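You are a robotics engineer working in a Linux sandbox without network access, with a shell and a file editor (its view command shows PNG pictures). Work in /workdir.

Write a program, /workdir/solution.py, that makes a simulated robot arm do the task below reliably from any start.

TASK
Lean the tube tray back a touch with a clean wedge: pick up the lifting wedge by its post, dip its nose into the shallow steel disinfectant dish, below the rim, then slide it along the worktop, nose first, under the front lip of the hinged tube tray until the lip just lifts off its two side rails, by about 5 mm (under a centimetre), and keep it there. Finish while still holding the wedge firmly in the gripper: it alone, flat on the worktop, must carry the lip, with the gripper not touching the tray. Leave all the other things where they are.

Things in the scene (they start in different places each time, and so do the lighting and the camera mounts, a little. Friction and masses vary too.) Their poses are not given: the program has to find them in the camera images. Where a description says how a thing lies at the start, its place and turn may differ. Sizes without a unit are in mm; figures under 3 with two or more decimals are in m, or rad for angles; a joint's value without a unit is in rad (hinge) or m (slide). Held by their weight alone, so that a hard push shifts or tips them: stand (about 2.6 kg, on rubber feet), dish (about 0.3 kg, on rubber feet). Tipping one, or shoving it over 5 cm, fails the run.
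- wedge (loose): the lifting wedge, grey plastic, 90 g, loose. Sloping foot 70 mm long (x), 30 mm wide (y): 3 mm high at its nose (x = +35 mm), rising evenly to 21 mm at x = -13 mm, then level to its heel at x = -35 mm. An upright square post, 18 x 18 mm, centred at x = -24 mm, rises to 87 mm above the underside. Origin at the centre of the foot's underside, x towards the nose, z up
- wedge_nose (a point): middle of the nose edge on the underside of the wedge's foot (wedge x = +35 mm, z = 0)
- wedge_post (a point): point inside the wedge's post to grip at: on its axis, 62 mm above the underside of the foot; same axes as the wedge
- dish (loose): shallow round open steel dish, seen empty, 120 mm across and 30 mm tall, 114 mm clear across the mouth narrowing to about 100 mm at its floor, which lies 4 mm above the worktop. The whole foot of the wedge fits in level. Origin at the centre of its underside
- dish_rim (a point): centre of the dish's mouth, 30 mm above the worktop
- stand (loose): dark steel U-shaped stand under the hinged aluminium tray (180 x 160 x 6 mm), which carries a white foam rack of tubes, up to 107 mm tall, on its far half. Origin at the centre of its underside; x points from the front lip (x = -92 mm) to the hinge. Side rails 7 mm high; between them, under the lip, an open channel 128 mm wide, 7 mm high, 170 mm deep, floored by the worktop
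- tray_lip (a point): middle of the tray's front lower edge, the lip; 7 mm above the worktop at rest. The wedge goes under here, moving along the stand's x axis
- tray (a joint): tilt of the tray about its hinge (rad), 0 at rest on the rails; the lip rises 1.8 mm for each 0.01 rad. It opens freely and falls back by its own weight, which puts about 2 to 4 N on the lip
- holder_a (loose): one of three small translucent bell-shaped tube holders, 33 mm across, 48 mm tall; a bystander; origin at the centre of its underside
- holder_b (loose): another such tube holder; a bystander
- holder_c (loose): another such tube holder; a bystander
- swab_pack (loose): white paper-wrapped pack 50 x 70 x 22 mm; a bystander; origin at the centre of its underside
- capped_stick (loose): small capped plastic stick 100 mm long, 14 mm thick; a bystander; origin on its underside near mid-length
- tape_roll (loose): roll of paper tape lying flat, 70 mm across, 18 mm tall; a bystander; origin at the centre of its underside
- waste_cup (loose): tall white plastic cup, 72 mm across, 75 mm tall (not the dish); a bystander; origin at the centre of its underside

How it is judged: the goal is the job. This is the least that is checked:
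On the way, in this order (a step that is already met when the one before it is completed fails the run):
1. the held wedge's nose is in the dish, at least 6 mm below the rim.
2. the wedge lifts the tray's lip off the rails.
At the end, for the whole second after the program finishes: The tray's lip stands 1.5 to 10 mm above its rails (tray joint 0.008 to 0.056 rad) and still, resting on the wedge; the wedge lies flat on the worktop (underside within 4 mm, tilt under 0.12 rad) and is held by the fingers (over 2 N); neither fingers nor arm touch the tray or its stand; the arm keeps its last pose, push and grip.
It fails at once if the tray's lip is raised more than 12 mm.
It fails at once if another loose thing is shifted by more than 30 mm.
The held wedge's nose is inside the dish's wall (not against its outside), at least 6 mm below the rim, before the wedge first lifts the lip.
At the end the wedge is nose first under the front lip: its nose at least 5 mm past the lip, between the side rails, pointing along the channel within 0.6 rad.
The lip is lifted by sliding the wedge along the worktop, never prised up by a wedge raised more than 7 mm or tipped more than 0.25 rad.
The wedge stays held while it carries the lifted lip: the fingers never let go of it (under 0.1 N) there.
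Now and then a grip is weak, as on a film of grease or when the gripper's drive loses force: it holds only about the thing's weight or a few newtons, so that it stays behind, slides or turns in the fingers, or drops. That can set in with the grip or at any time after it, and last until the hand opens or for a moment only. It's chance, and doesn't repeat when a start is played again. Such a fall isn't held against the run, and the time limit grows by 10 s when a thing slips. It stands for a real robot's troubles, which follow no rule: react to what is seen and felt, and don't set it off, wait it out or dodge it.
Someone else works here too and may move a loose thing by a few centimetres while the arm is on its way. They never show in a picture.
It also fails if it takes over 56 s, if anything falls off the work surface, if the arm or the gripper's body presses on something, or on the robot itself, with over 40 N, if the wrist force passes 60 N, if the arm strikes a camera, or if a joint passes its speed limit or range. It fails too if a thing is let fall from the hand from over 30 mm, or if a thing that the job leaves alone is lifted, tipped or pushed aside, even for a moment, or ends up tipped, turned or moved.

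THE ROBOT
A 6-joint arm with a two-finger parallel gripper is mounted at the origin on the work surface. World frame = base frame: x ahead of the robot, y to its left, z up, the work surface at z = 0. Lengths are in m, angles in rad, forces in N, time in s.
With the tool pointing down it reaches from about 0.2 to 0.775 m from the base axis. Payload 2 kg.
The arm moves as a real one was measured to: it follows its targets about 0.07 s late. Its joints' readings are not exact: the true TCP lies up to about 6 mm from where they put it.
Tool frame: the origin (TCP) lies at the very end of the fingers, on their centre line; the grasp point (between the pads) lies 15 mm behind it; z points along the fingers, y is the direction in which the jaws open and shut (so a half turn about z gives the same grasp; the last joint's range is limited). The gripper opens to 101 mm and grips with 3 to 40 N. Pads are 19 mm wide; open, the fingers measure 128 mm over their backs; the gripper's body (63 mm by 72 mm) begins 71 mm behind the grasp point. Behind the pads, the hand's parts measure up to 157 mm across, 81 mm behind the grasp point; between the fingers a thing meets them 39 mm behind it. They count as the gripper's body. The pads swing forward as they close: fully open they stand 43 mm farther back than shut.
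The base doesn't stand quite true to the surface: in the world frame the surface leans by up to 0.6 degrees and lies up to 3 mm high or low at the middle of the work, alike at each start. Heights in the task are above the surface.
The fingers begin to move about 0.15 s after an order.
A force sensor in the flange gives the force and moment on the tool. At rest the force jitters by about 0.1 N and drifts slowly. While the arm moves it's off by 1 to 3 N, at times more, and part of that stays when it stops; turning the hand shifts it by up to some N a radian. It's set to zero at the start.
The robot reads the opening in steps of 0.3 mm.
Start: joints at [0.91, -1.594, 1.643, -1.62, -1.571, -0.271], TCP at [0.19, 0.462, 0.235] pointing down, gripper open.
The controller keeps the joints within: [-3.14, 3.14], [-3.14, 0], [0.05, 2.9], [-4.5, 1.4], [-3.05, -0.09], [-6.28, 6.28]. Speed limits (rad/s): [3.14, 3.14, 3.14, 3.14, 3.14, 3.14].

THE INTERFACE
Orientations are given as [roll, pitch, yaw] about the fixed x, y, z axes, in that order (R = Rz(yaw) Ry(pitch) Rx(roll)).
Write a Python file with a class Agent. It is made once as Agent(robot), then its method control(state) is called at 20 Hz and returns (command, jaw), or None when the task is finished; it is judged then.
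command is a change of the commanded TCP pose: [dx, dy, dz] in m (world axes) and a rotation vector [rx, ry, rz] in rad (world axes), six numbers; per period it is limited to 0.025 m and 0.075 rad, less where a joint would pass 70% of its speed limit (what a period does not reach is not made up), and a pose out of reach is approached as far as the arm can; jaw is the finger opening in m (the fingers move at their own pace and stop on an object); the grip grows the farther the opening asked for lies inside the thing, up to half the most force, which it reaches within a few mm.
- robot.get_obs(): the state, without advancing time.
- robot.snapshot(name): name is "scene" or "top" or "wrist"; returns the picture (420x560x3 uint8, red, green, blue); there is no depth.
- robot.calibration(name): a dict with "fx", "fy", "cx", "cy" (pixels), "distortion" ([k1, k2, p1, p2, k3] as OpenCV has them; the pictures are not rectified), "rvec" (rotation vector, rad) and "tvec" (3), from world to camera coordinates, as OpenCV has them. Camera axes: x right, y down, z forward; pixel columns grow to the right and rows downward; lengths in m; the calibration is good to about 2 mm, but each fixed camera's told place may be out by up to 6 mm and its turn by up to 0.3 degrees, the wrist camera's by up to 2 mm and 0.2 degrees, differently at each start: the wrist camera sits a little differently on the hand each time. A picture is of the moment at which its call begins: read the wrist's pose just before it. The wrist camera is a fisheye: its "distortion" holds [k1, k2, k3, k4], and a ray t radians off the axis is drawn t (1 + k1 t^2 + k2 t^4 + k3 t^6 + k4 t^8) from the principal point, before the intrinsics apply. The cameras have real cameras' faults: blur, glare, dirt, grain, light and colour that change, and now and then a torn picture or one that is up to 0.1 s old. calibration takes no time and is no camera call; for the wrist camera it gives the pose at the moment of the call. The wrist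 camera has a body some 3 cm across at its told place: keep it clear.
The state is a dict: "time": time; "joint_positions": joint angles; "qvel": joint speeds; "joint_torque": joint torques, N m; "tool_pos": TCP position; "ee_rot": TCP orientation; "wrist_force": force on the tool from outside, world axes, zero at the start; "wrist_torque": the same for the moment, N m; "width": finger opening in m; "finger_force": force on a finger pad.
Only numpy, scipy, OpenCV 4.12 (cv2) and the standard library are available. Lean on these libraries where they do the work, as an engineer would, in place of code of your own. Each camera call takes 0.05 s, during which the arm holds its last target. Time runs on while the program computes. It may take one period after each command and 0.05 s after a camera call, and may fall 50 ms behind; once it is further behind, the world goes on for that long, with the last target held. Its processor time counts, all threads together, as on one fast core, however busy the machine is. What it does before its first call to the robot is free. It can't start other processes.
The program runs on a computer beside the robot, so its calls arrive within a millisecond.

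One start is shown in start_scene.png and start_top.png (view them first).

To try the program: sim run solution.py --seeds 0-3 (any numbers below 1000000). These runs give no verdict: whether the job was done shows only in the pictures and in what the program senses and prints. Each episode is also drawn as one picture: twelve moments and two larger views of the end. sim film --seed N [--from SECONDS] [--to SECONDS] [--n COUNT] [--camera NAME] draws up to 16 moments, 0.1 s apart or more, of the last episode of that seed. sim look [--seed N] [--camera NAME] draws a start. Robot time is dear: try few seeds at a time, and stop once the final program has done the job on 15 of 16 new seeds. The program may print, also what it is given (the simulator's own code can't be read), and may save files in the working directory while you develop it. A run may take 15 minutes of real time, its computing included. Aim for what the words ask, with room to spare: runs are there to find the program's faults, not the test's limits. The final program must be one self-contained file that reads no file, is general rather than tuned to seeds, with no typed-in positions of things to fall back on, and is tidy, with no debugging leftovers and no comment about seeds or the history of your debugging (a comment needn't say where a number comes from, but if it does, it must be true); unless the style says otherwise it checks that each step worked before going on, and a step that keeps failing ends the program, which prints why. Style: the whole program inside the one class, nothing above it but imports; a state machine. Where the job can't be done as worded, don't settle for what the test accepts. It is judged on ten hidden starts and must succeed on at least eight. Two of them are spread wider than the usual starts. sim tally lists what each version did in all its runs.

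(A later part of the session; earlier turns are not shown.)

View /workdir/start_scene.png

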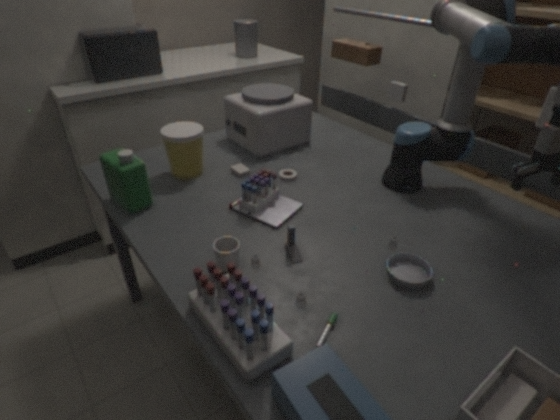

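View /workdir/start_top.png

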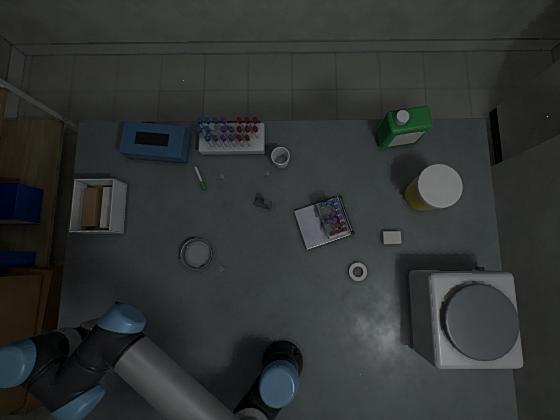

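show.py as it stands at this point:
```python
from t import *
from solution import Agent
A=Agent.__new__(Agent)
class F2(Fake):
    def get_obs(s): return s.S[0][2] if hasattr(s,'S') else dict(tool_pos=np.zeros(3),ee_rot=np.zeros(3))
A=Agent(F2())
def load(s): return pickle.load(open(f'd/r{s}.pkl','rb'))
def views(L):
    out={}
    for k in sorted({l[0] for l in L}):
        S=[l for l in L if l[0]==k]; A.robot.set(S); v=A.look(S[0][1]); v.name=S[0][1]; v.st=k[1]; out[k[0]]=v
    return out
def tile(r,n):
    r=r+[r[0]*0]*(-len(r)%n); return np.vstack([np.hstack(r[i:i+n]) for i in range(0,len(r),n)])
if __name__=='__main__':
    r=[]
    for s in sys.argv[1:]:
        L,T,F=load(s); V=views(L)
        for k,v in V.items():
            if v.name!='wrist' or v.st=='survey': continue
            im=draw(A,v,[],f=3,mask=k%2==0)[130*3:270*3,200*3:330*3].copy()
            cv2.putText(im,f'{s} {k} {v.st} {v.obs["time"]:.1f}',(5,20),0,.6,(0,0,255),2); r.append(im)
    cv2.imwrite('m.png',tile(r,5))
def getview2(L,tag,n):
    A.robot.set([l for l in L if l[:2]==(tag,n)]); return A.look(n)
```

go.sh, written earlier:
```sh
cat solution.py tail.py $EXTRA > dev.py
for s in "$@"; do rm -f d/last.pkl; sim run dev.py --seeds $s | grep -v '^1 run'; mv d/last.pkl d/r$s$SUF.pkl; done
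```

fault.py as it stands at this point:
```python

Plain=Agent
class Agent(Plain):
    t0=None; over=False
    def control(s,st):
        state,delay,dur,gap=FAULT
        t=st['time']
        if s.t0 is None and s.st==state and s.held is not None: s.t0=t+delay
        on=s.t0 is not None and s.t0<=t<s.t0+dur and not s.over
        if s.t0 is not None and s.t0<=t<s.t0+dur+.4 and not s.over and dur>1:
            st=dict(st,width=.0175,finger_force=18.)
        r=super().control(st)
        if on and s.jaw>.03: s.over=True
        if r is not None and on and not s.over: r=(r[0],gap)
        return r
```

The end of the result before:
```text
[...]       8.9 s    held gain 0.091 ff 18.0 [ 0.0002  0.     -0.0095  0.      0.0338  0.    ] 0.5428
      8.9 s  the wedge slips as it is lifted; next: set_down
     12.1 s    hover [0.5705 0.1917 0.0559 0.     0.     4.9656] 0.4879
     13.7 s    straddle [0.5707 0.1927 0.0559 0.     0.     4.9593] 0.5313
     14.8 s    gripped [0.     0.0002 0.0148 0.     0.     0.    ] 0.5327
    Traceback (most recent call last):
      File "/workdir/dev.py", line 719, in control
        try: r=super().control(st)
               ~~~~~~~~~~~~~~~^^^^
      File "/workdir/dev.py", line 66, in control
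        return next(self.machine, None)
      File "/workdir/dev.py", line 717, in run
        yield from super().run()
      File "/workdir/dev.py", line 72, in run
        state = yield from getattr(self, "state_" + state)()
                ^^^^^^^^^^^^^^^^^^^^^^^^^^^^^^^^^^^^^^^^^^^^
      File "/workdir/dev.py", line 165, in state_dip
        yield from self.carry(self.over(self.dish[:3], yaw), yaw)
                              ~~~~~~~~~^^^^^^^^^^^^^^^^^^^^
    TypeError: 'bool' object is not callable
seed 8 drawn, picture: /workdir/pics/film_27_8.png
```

```bash
cd /workdir; sed -i 's/s\.over/s.f_over/g; s/; over=False/; f_over=False/' fault.py
cat > ft.sh <<'E'
(echo "FAULT=$2"; cat fault.py) > fx.py; EXTRA=fx.py SUF=f$3 bash go.sh $1 | grep -vE "held gain (-|0.00)|  dish|  tray|survey (tray|dish|cup)|  dipped \["
E
bash ft.sh 10 "('place',1.3,.35,.025)" a; bash ft.sh 6 "('dip',1.0,.1,.0185)" b; bash ft.sh 9 "('slide',2.2,99,.018)" c
```

```text
seed 10: ran (47.24 s, 1.74 s of it while the program computed)
  peaks (forces smoothed over 0.04 s; joint_speed as a share of its limit): {'wrist_N': 6.05, 'joint_speed': 0.47}
  printed:
      2.2 s    survey wedge [0.399  0.3014 0.062  0.     0.     0.73  ] 0.0874
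      4.4 s    hover [0.3998 0.2979 0.062  0.     0.     0.7825] 0.5352
      6.1 s    straddle [0.3978 0.2969 0.055  0.     0.     0.77  ] 0.5891
      7.2 s    gripped [-0.0012  0.0018  0.0132  0.      0.      0.    ] 0.5001
     16.6 s  dipped, nose 19 mm below the rim
     19.4 s  the wedge has dropped; next: approach
     19.9 s    hover [0.6598 0.0309 0.0534 0.     0.     0.9293] 0.3514
     21.6 s    hover2 [0.6818 0.0822 0.0534 0.     0.     4.1506] 0.3437
     23.5 s    hover [0.6848 0.0799 0.0534 0.     0.     4.1406] 0.5390
     25.1 s    straddle [0.6845 0.0797 0.0534 0.     0.     4.1593] 0.5715
     26.2 s    gripped [0.0023 0.0008 0.0185 0.     0.     0.    ] 0.4841
     27.0 s    held gain 0.119 ff 9.1 [ 0.0002  0.     -0.012   0.      0.015   0.    ] 0.5350
     27.0 s  the wedge slips as it is lifted; next: set_down
     30.0 s    hover [0.6847 0.0771 0.057  0.     0.     4.1324] 0.5514
     31.6 s    straddle [0.6847 0.0776 0.057  0.     0.     4.1449] 0.5844
     32.7 s    gripped [-0.001   0.001   0.0122  0.      0.      0.    ] 0.5305
     41.0 s    landed 0.0011 1.0000
     43.5 s    met 0.0107 0.4463
     45.7 s    end 0.6006 0.0060
     45.7 s  lip lifted: 5.0 mm by travel, 6.0 mm by sight
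seed 10 drawn, picture: /workdir/pics/film_28_10.png
seed 6: ran (52.18 s, 5.97 s of it while the program computed)
  peaks (forces smoothed over 0.04 s; joint_speed as a share of its limit): {'wrist_N': 2.55, 'joint_speed': 0.5}
  printed:
      2.2 s    survey wedge [0.5704 0.0686 0.062  0.     0.     5.465 ] 0.0547
      5.0 s    hover [0.5651 0.0636 0.062  0.     0.     5.465 ] 0.3074
      6.8 s    hover2 [0.5649 0.0641 0.062  0.     0.     5.515 ] 0.2732
      9.3 s    straddle [0.5646 0.0636 0.0605 0.     0.     5.515 ] 0.3859
     10.3 s    gripped [-0.0018 -0.0005  0.0112  0.      0.      0.    ] 0.3420
     13.4 s  the wedge has dropped; next: approach
     13.9 s    hover [0.5669 0.181  0.0569 0.     0.     2.322 ] 0.1739
     15.6 s    hover2 [0.5674 0.182  0.0569 0.     0.     2.3895] 0.1467
     15.6 s  no standing wedge under the hand; next: survey
     20.9 s    survey wedge [0.4841 0.635  0.062  0.     0.     1.54  ] -0.0516
     24.0 s    hover [0.5114 0.6733 0.062  0.     0.     6.2938] 0.3100
     25.8 s    hover2 [0.5106 0.6775 0.062  0.     0.     6.2137] 0.1755
     25.8 s  no standing wedge under the hand; next: survey
     30.8 s    survey wedge [0.6066 0.2708 0.062  0.     0.     3.85  ] -0.0555
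     34.7 s    hover [0.5369 0.2135 0.062  0.     0.     5.3787] 0.1944
     36.4 s    hover2 [0.6716 0.3283 0.062  0.     0.     6.0987] 0.2222
     38.4 s    hover [0.7206 0.3178 0.062  0.     0.     9.2512] 0.2200
     40.1 s    hover2 [0.7174 0.2995 0.062  0.     0.     9.295 ] 0.1504
     40.1 s  no standing wedge under the hand; next: survey
     45.6 s    survey wedge [0.4848 0.6351 0.062  0.     0.     1.57  ] -0.0498
     48.7 s    hover [0.5108 0.6751 0.062  0.     0.     6.2538] 0.3115
     50.4 s    hover2 [0.4758 0.6424 0.062  0.     0.     1.73  ] 0.1713
     50.4 s  giving up: no standing wedge under the hand (4 times)
seed 6 drawn, picture: /workdir/pics/film_29_6.png
seed 9: ran (47.2 s, 1.4 s of it while the program computed)
  peaks (forces smoothed over 0.04 s; joint_speed as a share of its limit): {'wrist_N': 12.29, 'joint_speed': 0.49}; upsets: ['wedge was moved 22 mm at 4.6 s']
  printed:
      2.2 s    survey wedge [0.6056 0.1386 0.062  0.     0.     3.3   ] 0.0947
      6.1 s    hover [0.5831 0.1219 0.062  0.     0.     3.2788] 0.4227
      7.1 s    hover [0.5826 0.1224 0.062  0.     0.     3.33  ] 0.4753
      8.7 s    straddle [0.5854 0.1221 0.056  0.     0.     3.3112] 0.5012
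      9.8 s    gripped [ 0.0005 -0.0008  0.0155  0.      0.      0.    ] 0.5397
     16.4 s  dipped, nose 18 mm below the rim
     23.3 s    landed 0.0013 1.0000
     25.7 s    met 0.0092 0.2874
     27.0 s    held gain 0.014 ff 18.0 [-0.0033  0.     -0.0003  0.      0.0525  0.    ] 0.2868
     27.8 s    held gain 0.096 ff 18.0 [-0.006   0.      0.001   0.      0.0338  0.    ] 0.2322
     27.8 s  the wedge slips against the lip; next: withdraw
     28.5 s    held gain 0.075 ff 18.0 [-0.0065  0.      0.001   0.      0.0525  0.    ] 0.2533
     31.0 s    hover [ 0.5337 -0.0317  0.0579  0.      0.     10.9013] 0.4111
     32.6 s    straddle [ 0.5339 -0.0312  0.0579  0.      0.     10.82  ] 0.3817
     33.8 s    gripped [ 0.0028 -0.0015  0.019   0.      0.      0.    ] 0.3547
     40.8 s    landed -0.0003 1.0000
     43.5 s    met 0.0128 0.2657
     45.6 s    end 0.7444 0.0073
     45.6 s  lip lifted: 5.0 mm by travel, 7.3 mm by sight
seed 9 drawn, picture: /workdir/pics/film_30_9.png
```

View /workdir/pics/film_29_6.png

```bash
cd /workdir; sim film --seed 10 --from 17.5 --to 20 --n 12 --camera scene; sim film --seed 9 --from 25 --to 40 --n 16 --camera wrist; python3 - <<'E'
from show import *
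r=[]
for s,a,b in [('10fa',19,28),('6fb',13,16),('9fc',23,35)]:
    L,T,F=load(s); V=views([l for l in L if a<l[2]['time']<b])
    for k,v in V.items():
        im=draw(A,v,[],f=2)[110*2:280*2,190*2:350*2].copy()
        cv2.putText(im,f'{s} {v.st} {v.obs["time"]:.1f}',(5,20),0,.6,(0,0,255),2); r.append(im)
cv2.imwrite('m.png',tile(r,6))
E
```

View /workdir/m.png

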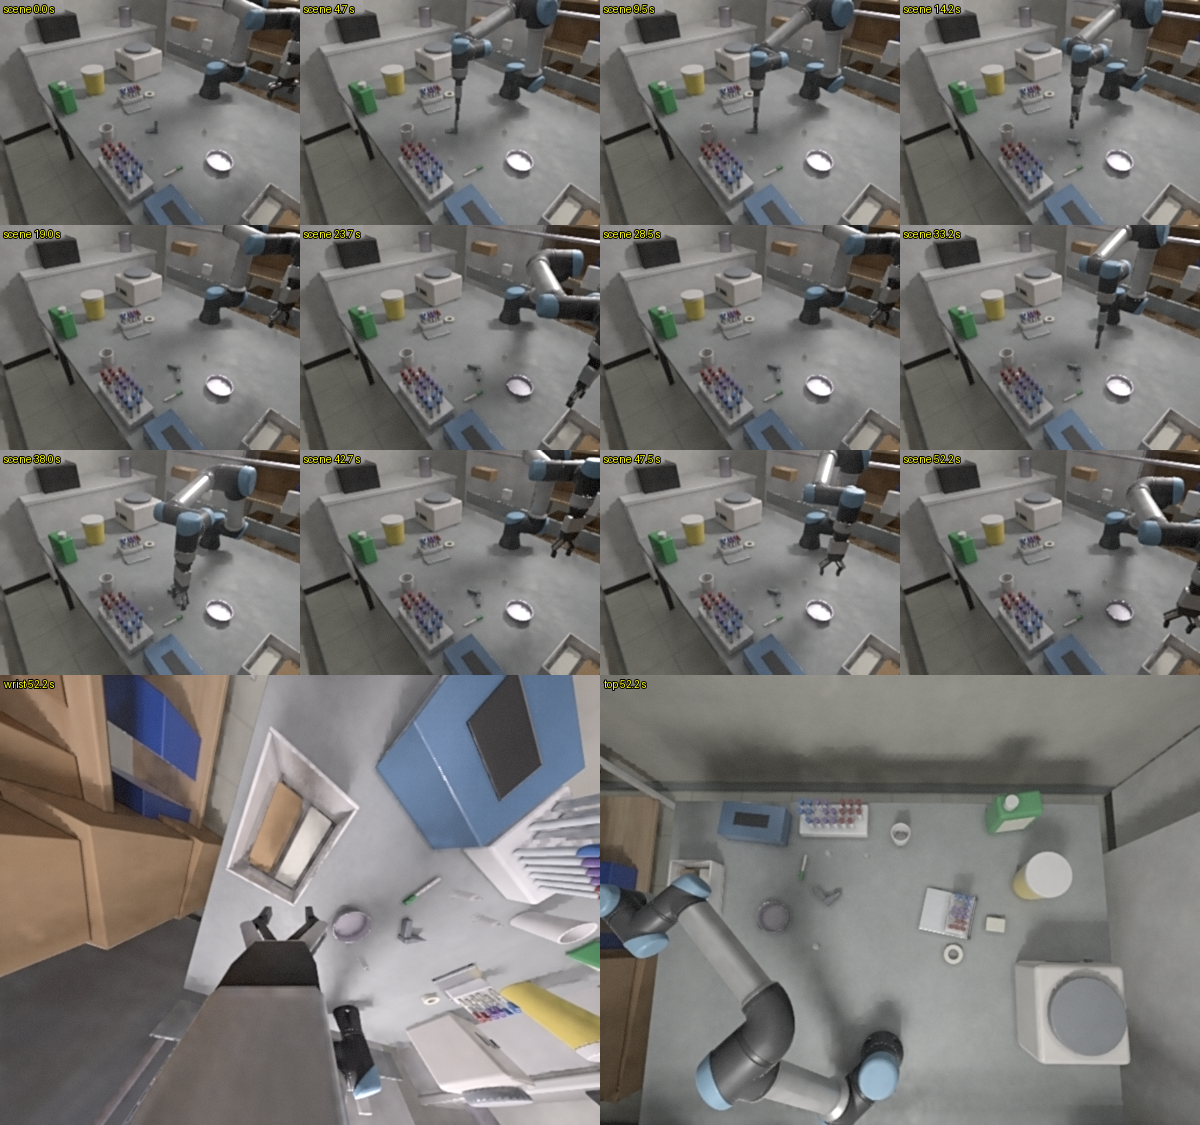

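```text
picture: /workdir/pics/part_0_10.png
picture: /workdir/pics/part_1_9.png
```

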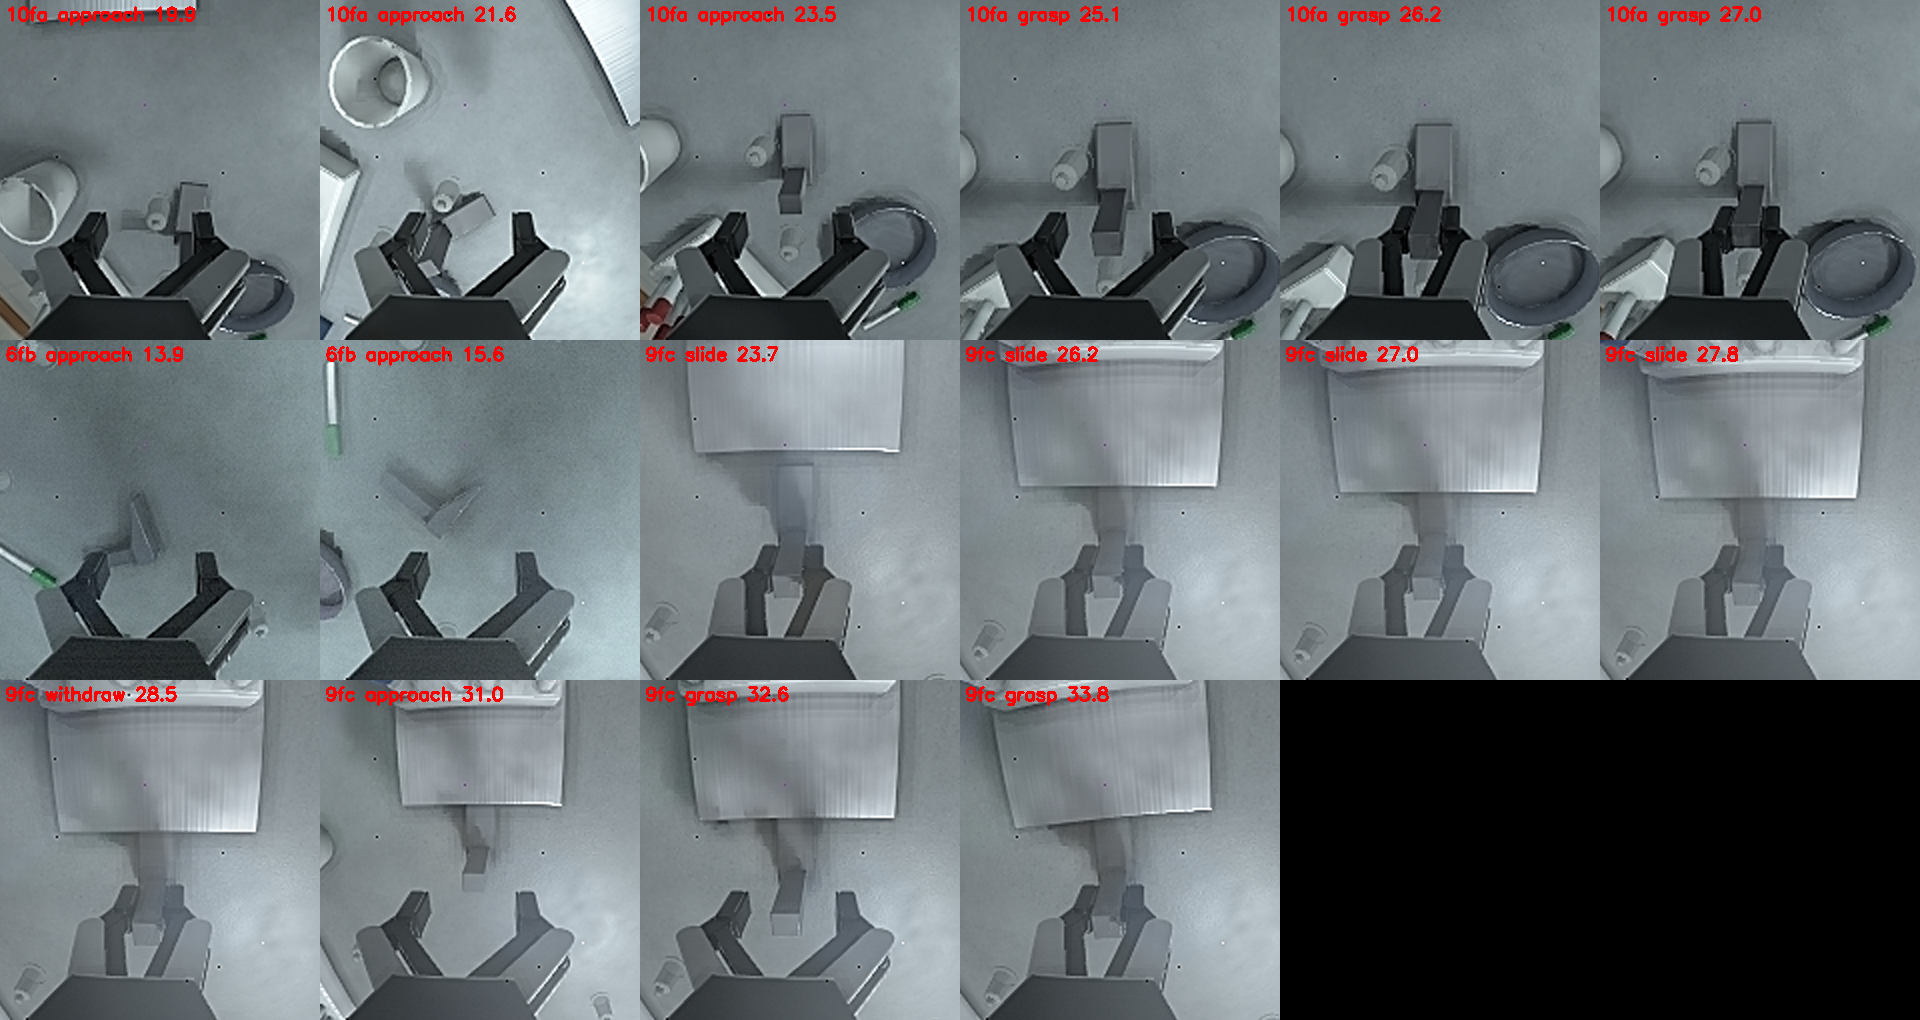

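```bash
cd /workdir; python3 - <<'E'
from show import *
for s,a,b in [('10fa',25.3,29),('5',7,11.5)]:
    L,T,F=load(s)
    for st,o,p,y,j in T:
        if a<o['time']<b: print(s,st,round(o['time'],2),round(o['tool_pos'][2],4),round(o['finger_force'],2),round(o['width'],4),o['wrist_force'].round(1))
import glob
for f in sorted(glob.glob('d/r*.pkl')):
    L,T,F=pickle.load(open(f,'rb')); ff=[t[1]['finger_force'] for t in T if t[0] in('dip','place','slide')]
    if ff: print(f,np.round(np.percentile(ff,[0,50,100]),1))
E
```

```text
10fa grasp 25.43 0.0413 0.0 0.06 [ 4.7 -1.5  0.4]
10fa grasp 25.48 0.041 0.0 0.06 [ 4.6 -1.7  0.9]
10fa grasp 25.53 0.0402 0.0 0.06 [ 5.3 -1.7  0.5]
10fa grasp 25.58 0.0391 0.0 0.06 [ 5.3 -1.8 -0.1]
10fa grasp 25.63 0.0385 0.0 0.06 [ 5.2 -1.8  0.2]
10fa grasp 25.68 0.0383 0.0 0.06 [ 4.8 -1.6  0.2]
10fa grasp 25.73 0.0383 0.0 0.06 [ 4.8 -1.7  0.2]
10fa grasp 25.78 0.0383 0.0 0.0549 [ 4.9 -1.9  0. ]
10fa grasp 25.83 0.0384 0.0 0.0485 [ 4.9 -1.8  0. ]
10fa grasp 25.88 0.0384 0.0 0.0424 [ 4.8 -1.9  0.1]
10fa grasp 25.93 0.0383 0.0 0.036 [ 4.8 -2.   0.2]
10fa grasp 25.98 0.0384 0.0 0.0297 [ 4.6 -1.7  0.1]
10fa grasp 26.03 0.0383 0.0 0.0233 [ 4.8 -1.7  0.2]
10fa grasp 26.08 0.0384 18.34 0.0175 [ 4.1 -0.9 10.4]
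10fa grasp 26.13 0.0385 17.98 0.0175 [ 4.9 -2.   0.9]
10fa grasp 26.18 0.0385 17.96 0.0175 [ 5.3 -1.8  1.4]
10fa grasp 26.48 0.0385 9.0 0.0179 [ 5.3 -2.2 -0.9]
10fa grasp 26.53 0.0388 8.98 0.0179 [ 5.7 -1.9 -1.4]
10fa grasp 26.58 0.0402 8.98 0.0179 [ 5.2 -2.3 -1.8]
10fa grasp 26.63 0.0424 8.98 0.0179 [ 5.2 -1.3 -1.8]
10fa grasp 26.68 0.0449 8.98 0.0179 [ 5.1 -1.8 -1.4]
10fa grasp 26.73 0.0473 8.98 0.0179 [ 4.9 -1.5 -0.9]
10fa grasp 26.78 0.0492 8.98 0.0179 [ 4.6 -1.6 -0.7]
10fa grasp 26.83 0.0502 8.98 0.0179 [ 4.2 -1.4 -0.5]
10fa grasp 26.88 0.0504 8.99 0.0179 [ 4.2 -1.3 -1.1]
10fa grasp 26.93 0.0504 9.06 0.0179 [ 4.6 -1.6 -0.7]
10fa grasp 26.98 0.0504 9.08 0.0179 [ 4.3 -1.6 -0.5]
10fa set_down 27.03 0.0504 9.08 0.0179 [ 4.4 -1.5 -0.3]
10fa set_down 27.33 0.0503 9.21 0.0179 [ 4.4 -1.6  0.4]
10fa set_down 27.38 0.0501 9.2 0.0179 [ 4.  -1.8  0.2]
10fa set_down 27.43 0.0496 9.21 0.0179 [ 4.2 -1.3  0.4]
10fa set_down 27.48 0.0491 9.21 0.0179 [ 4.7 -1.3  0.5]
10fa set_down 27.53 0.0486 9.21 0.0179 [ 4.8 -1.2  0.6]
10fa set_down 27.58 0.0481 9.21 0.0179 [ 4.7 -1.5  0.7]
10fa set_down 27.63 0.0476 9.21 0.0179 [ 4.7 -1.5  0.8]
10fa set_down 27.68 0.0471 9.21 0.0179 [ 4.9 -1.7  1. ]
10fa set_down 27.73 0.0466 9.21 0.0179 [ 5.1 -1.9  1. ]
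10fa set_down 27.78 0.0461 9.21 0.0179 [ 5.2 -1.7  1.3]
10fa set_down 27.83 0.0456 9.21 0.0179 [ 5.2 -1.7  1.4]
10fa set_down 27.88 0.0451 9.21 0.0179 [ 5.2 -1.8  0.9]
10fa set_down 27.93 0.0446 9.2 0.0179 [ 5.4 -1.5  0.9]
10fa set_down 27.98 0.0441 9.2 0.0179 [ 5.3 -1.6  1.3]
10fa set_down 28.03 0.0436 9.2 0.0179 [ 4.9 -1.8  1. ]
10fa set_down 28.08 0.0431 9.2 0.0179 [ 5.4 -1.6  1.1]
10fa set_down 28.13 0.0426 9.2 0.0179 [ 5.  -1.8  1.5]
10fa set_down 28.18 0.0421 9.2 0.0179 [ 5.1 -1.6  1.9]
10fa set_down 28.23 0.0416 9.2 0.0179 [ 5.  -1.5  1.8]
10fa set_down 28.28 0.0411 9.2 0.0179 [ 5.3 -1.7  1.8]
10fa set_down 28.33 0.0406 9.19 0.0179 [ 5.  -1.8  1.6]
10fa set_down 28.38 0.0401 9.13 0.0179 [ 5.2 -1.3  0.9]
10fa set_down 28.43 0.0399 9.12 0.0179 [ 5.  -1.   1.2]
10fa set_down 28.48 0.0399 9.11 0.0179 [ 5.  -1.2  1.2]
10fa set_down 28.53 0.0399 9.1 0.0179 [ 5.  -1.2  1.4]
10fa set_down 28.58 0.0399 9.11 0.0179 [ 5.1 -1.1  1.3]
10fa set_down 28.63 0.0399 0.0 0.023 [ 4.9 -1.2  0.6]
10fa set_down 28.68 0.0399 0.0 0.029 [ 4.9 -1.3  0.4]
10fa set_down 28.73 0.0399 0.0 0.0354 [ 4.9 -1.1  0.4]
10fa set_down 28.78 0.0399 0.0 0.0418 [ 4.9 -1.1  0.5]
10fa set_down 28.83 0.0398 0.0 0.0482 [ 4.9 -1.1  0.7]
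10fa set_down 28.88 0.0399 0.0 0.0545 [ 5.  -1.   0.7]
10fa set_down 28.93 0.0399 0.0 0.0597 [ 4.9 -1.1  0.4]
10fa set_down 28.98 0.0399 0.0 0.06 [ 4.9 -1.2  0.5]
5 grasp 7.03 0.0377 17.22 0.0175 [-0.8 -1.   2.8]
5 grasp 7.23 0.0377 17.28 0.0175 [-0.5 -0.8 -0.1]
5 grasp 7.28 0.0381 17.4 0.0175 [-1.2 -1.5 -1.7]
5 grasp 7.33 0.0394 17.4 0.0175 [-1.7 -1.2 -1.5]
5 grasp 7.38 0.0416 17.41 0.0175 [-0.7 -2.1 -1.8]
5 grasp 7.43 0.0441 17.41 0.0175 [-1.4 -1.7 -1.1]
5 grasp 7.48 0.0465 17.4 0.0175 [-0.9 -1.1 -1. ]
5 grasp 7.53 0.0484 17.4 0.0175 [-1.3 -1.1 -0.9]
5 grasp 7.58 0.0493 17.4 0.0175 [-1.3 -1.7 -1.3]
5 grasp 7.63 0.0495 17.4 0.0175 [-1.4 -1.5 -1.7]
5 grasp 7.68 0.0495 17.41 0.0175 [-1.6 -1.6 -1.9]
5 grasp 7.73 0.0495 17.41 0.0175 [-1.4 -1.4 -1.9]
5 dip 7.78 0.0494 17.41 0.0175 [-1.3 -1.8 -1.8]
5 dip 7.98 0.0495 17.41 0.0175 [-1.5 -1.6 -2.2]
5 dip 8.03 0.0502 17.41 0.0175 [-1.3 -1.3 -2.4]
5 dip 8.08 0.052 17.41 0.0175 [-1.2 -1.5 -2. ]
5 dip 8.13 0.0553 17.41 0.0175 [-1.5 -1.  -2.2]
5 dip 8.18 0.0602 17.41 0.0175 [-1.1 -2.1 -2.1]
5 dip 8.23 0.0664 11.69 0.0179 [-1.2 -1.3 -2.4]
5 dip 8.28 0.0733 22.92 0.0175 [-1.1 -1.6 -2.1]
5 dip 8.33 0.0805 22.91 0.0175 [-1.2 -1.  -1. ]
5 dip 8.38 0.0875 22.91 0.0175 [-1.3 -1.9 -2.8]
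5 dip 8.43 0.0942 22.91 0.0175 [-1.1 -1.5 -0.8]
5 dip 8.48 0.0997 22.91 0.0175 [-1.1 -1.4 -0.6]
5 dip 8.53 0.1038 22.91 0.0175 [-1.3 -1.3 -0.6]
5 dip 8.58 0.1063 22.91 0.0175 [-0.9 -0.9 -0.8]
5 dip 8.63 0.1075 22.91 0.0175 [-1.3 -1.4 -1. ]
5 dip 8.68 0.1077 22.91 0.0175 [-1.  -2.2 -1.6]
5 dip 8.73 0.1077 22.91 0.0175 [-0.9 -2.1 -1.5]
5 dip 8.78 0.1076 22.91 0.0175 [-1.2 -2.6 -0.9]
5 dip 8.83 0.1076 22.91 0.0175 [-1.  -2.5 -0.4]
5 dip 8.88 0.1076 22.91 0.0175 [-1.8 -2.4 -0.6]
5 dip 8.93 0.1076 22.91 0.0175 [-1.7 -2.8 -0.1]
5 dip 8.98 0.1076 22.91 0.0175 [-2.4 -3.4 -0.4]
5 dip 9.03 0.1076 22.91 0.0175 [-2.3 -2.8 -1.2]
5 dip 9.08 0.1076 22.91 0.0175 [-2.3 -3.2 -0.1]
5 dip 9.13 0.1076 22.92 0.0175 [-2.3 -2.5 -0.2]
5 dip 9.18 0.1076 22.92 0.0175 [-2.  -3.5 -0.2]
5 dip 9.23 0.1076 22.92 0.0175 [-2.7 -4.3 -0.8]
5 dip 9.28 0.1076 22.92 0.0175 [-3.  -4.4 -0.8]
5 dip 9.33 0.1076 22.92 0.0175 [-1.3 -3.6  0. ]
5 dip 9.38 0.1076 22.92 0.0175 [-2.2 -3.7 -1.4]
5 dip 9.43 0.1076 22.92 0.0175 [-3.1 -4.3 -1.6]
5 dip 9.48 0.1076 22.92 0.0175 [-2.9 -5.5 -1. ]
5 dip 9.53 0.1076 22.93 0.0175 [-2.1 -6.  -1.6]
5 dip 9.58 0.1076 22.93 0.0175 [-2.7 -5.2 -0.3]
5 dip 9.63 0.1076 22.94 0.0175 [-1.3 -5.3 -0.4]
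5 dip 9.68 0.1076 22.94 0.0175 [-1.4 -6.6  0.3]
5 dip 9.73 0.1076 22.95 0.0175 [-0.5 -6.1 -0.4]
5 dip 9.78 0.1076 22.95 0.0175 [-0.2 -7.7 -0.9]
5 dip 9.83 0.1076 22.96 0.0175 [-1.9 -7.   0.2]
5 dip 9.88 0.1076 22.96 0.0175 [-1.9 -6.5 -1.1]
5 dip 9.93 0.1076 22.96 0.0175 [-1.  -6.6 -1.4]
5 dip 9.98 0.1076 22.97 0.0175 [-0.5 -7.2 -0.8]
5 dip 10.03 0.1076 22.97 0.0175 [-1.2 -7.5 -0.3]
5 dip 10.08 0.1076 22.97 0.0175 [-0.6 -8.2 -0.7]
5 dip 10.13 0.1076 22.97 0.0175 [ 0.5 -6.5 -0.6]
5 dip 10.18 0.1076 22.97 0.0175 [ 0.6 -7.  -0.1]
5 dip 10.23 0.1076 22.97 0.0175 [ 1.3 -7.9 -1.4]
5 dip 10.28 0.1076 22.97 0.0175 [ 0.4 -9.1 -2.2]
5 dip 10.33 0.1076 22.97 0.0175 [ 0.4 -7.5  0.1]
5 dip 10.38 0.1076 22.97 0.0175 [ 0.8 -8.1 -1.5]
5 dip 10.43 0.1076 22.98 0.0175 [ 0.3 -6.3 -1.2]
5 dip 10.48 0.1076 22.98 0.0175 [ 1.8 -7.3 -1.6]
5 dip 10.53 0.1076 22.98 0.0175 [ 2.6 -7.5 -0.5]
5 dip 10.58 0.1076 22.98 0.0175 [ 2.6 -8.2 -0.9]
5 dip 10.63 0.1076 22.98 0.0175 [ 2.8 -7.1 -1. ]
5 dip 10.68 0.1076 22.98 0.0175 [ 1.7 -6.9 -1.9]
5 dip 10.73 0.1076 22.98 0.0175 [ 3.2 -6.9 -0. ]
5 dip 10.78 0.1076 22.98 0.0175 [ 4.1 -6.7 -1. ]
5 dip 10.83 0.1076 22.98 0.0175 [ 3.2 -6.4 -1.1]
5 dip 10.88 0.1075 22.98 0.0175 [ 3.2 -7.5 -1. ]
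5 dip 10.93 0.1075 22.98 0.0175 [ 3.3 -6.5 -1. ]
5 dip 10.98 0.1075 22.98 0.0175 [ 3.5 -5.9 -0.5]
5 dip 11.03 0.1075 22.98 0.0175 [ 3.9 -6.3  0.1]
5 dip 11.08 0.1075 22.98 0.0175 [ 4.6 -6.1 -1. ]
5 dip 11.13 0.1075 22.98 0.0175 [ 4.  -6.4 -1.4]
5 dip 11.18 0.1075 22.98 0.0175 [ 4.2 -6.7 -1.7]
5 dip 11.23 0.1075 22.98 0.0175 [ 4.2 -6.9 -1.5]
5 dip 11.28 0.1075 22.98 0.0175 [ 4.  -6.8 -1.5]
5 dip 11.33 0.1075 22.98 0.0175 [ 4.4 -6.9 -1.5]
d/r0.pkl [17.4 17.5 18.6]
d/r1.pkl [18.3 18.3 19.6]
d/r10.pkl [18.7 18.7 19.6]
d/r10fa.pkl [ 0.  18.  18.7]
d/r11.pkl [18.2 18.4 20.1]
d/r2.pkl [18.1 18.1 19. ]
d/r3.pkl [17.8 17.8 19.3]
d/r4.pkl [17.8 17.8 18.6]
d/r5.pkl [11.7 23.  23.9]
d/r6.pkl [17.4 18.8 19.3]
d/r6fb.pkl [ 0.  18.7 18.7]
d/r7.pkl [17.7 17.7 19.2]
d/r8.pkl [17.7 17.8 20.1]
d/r8fc.pkl [17.4 17.4 17.4]
d/r9.pkl [17.6 17.6 19.6]
d/r9fc.pkl [17.6 18.  19.6]
```

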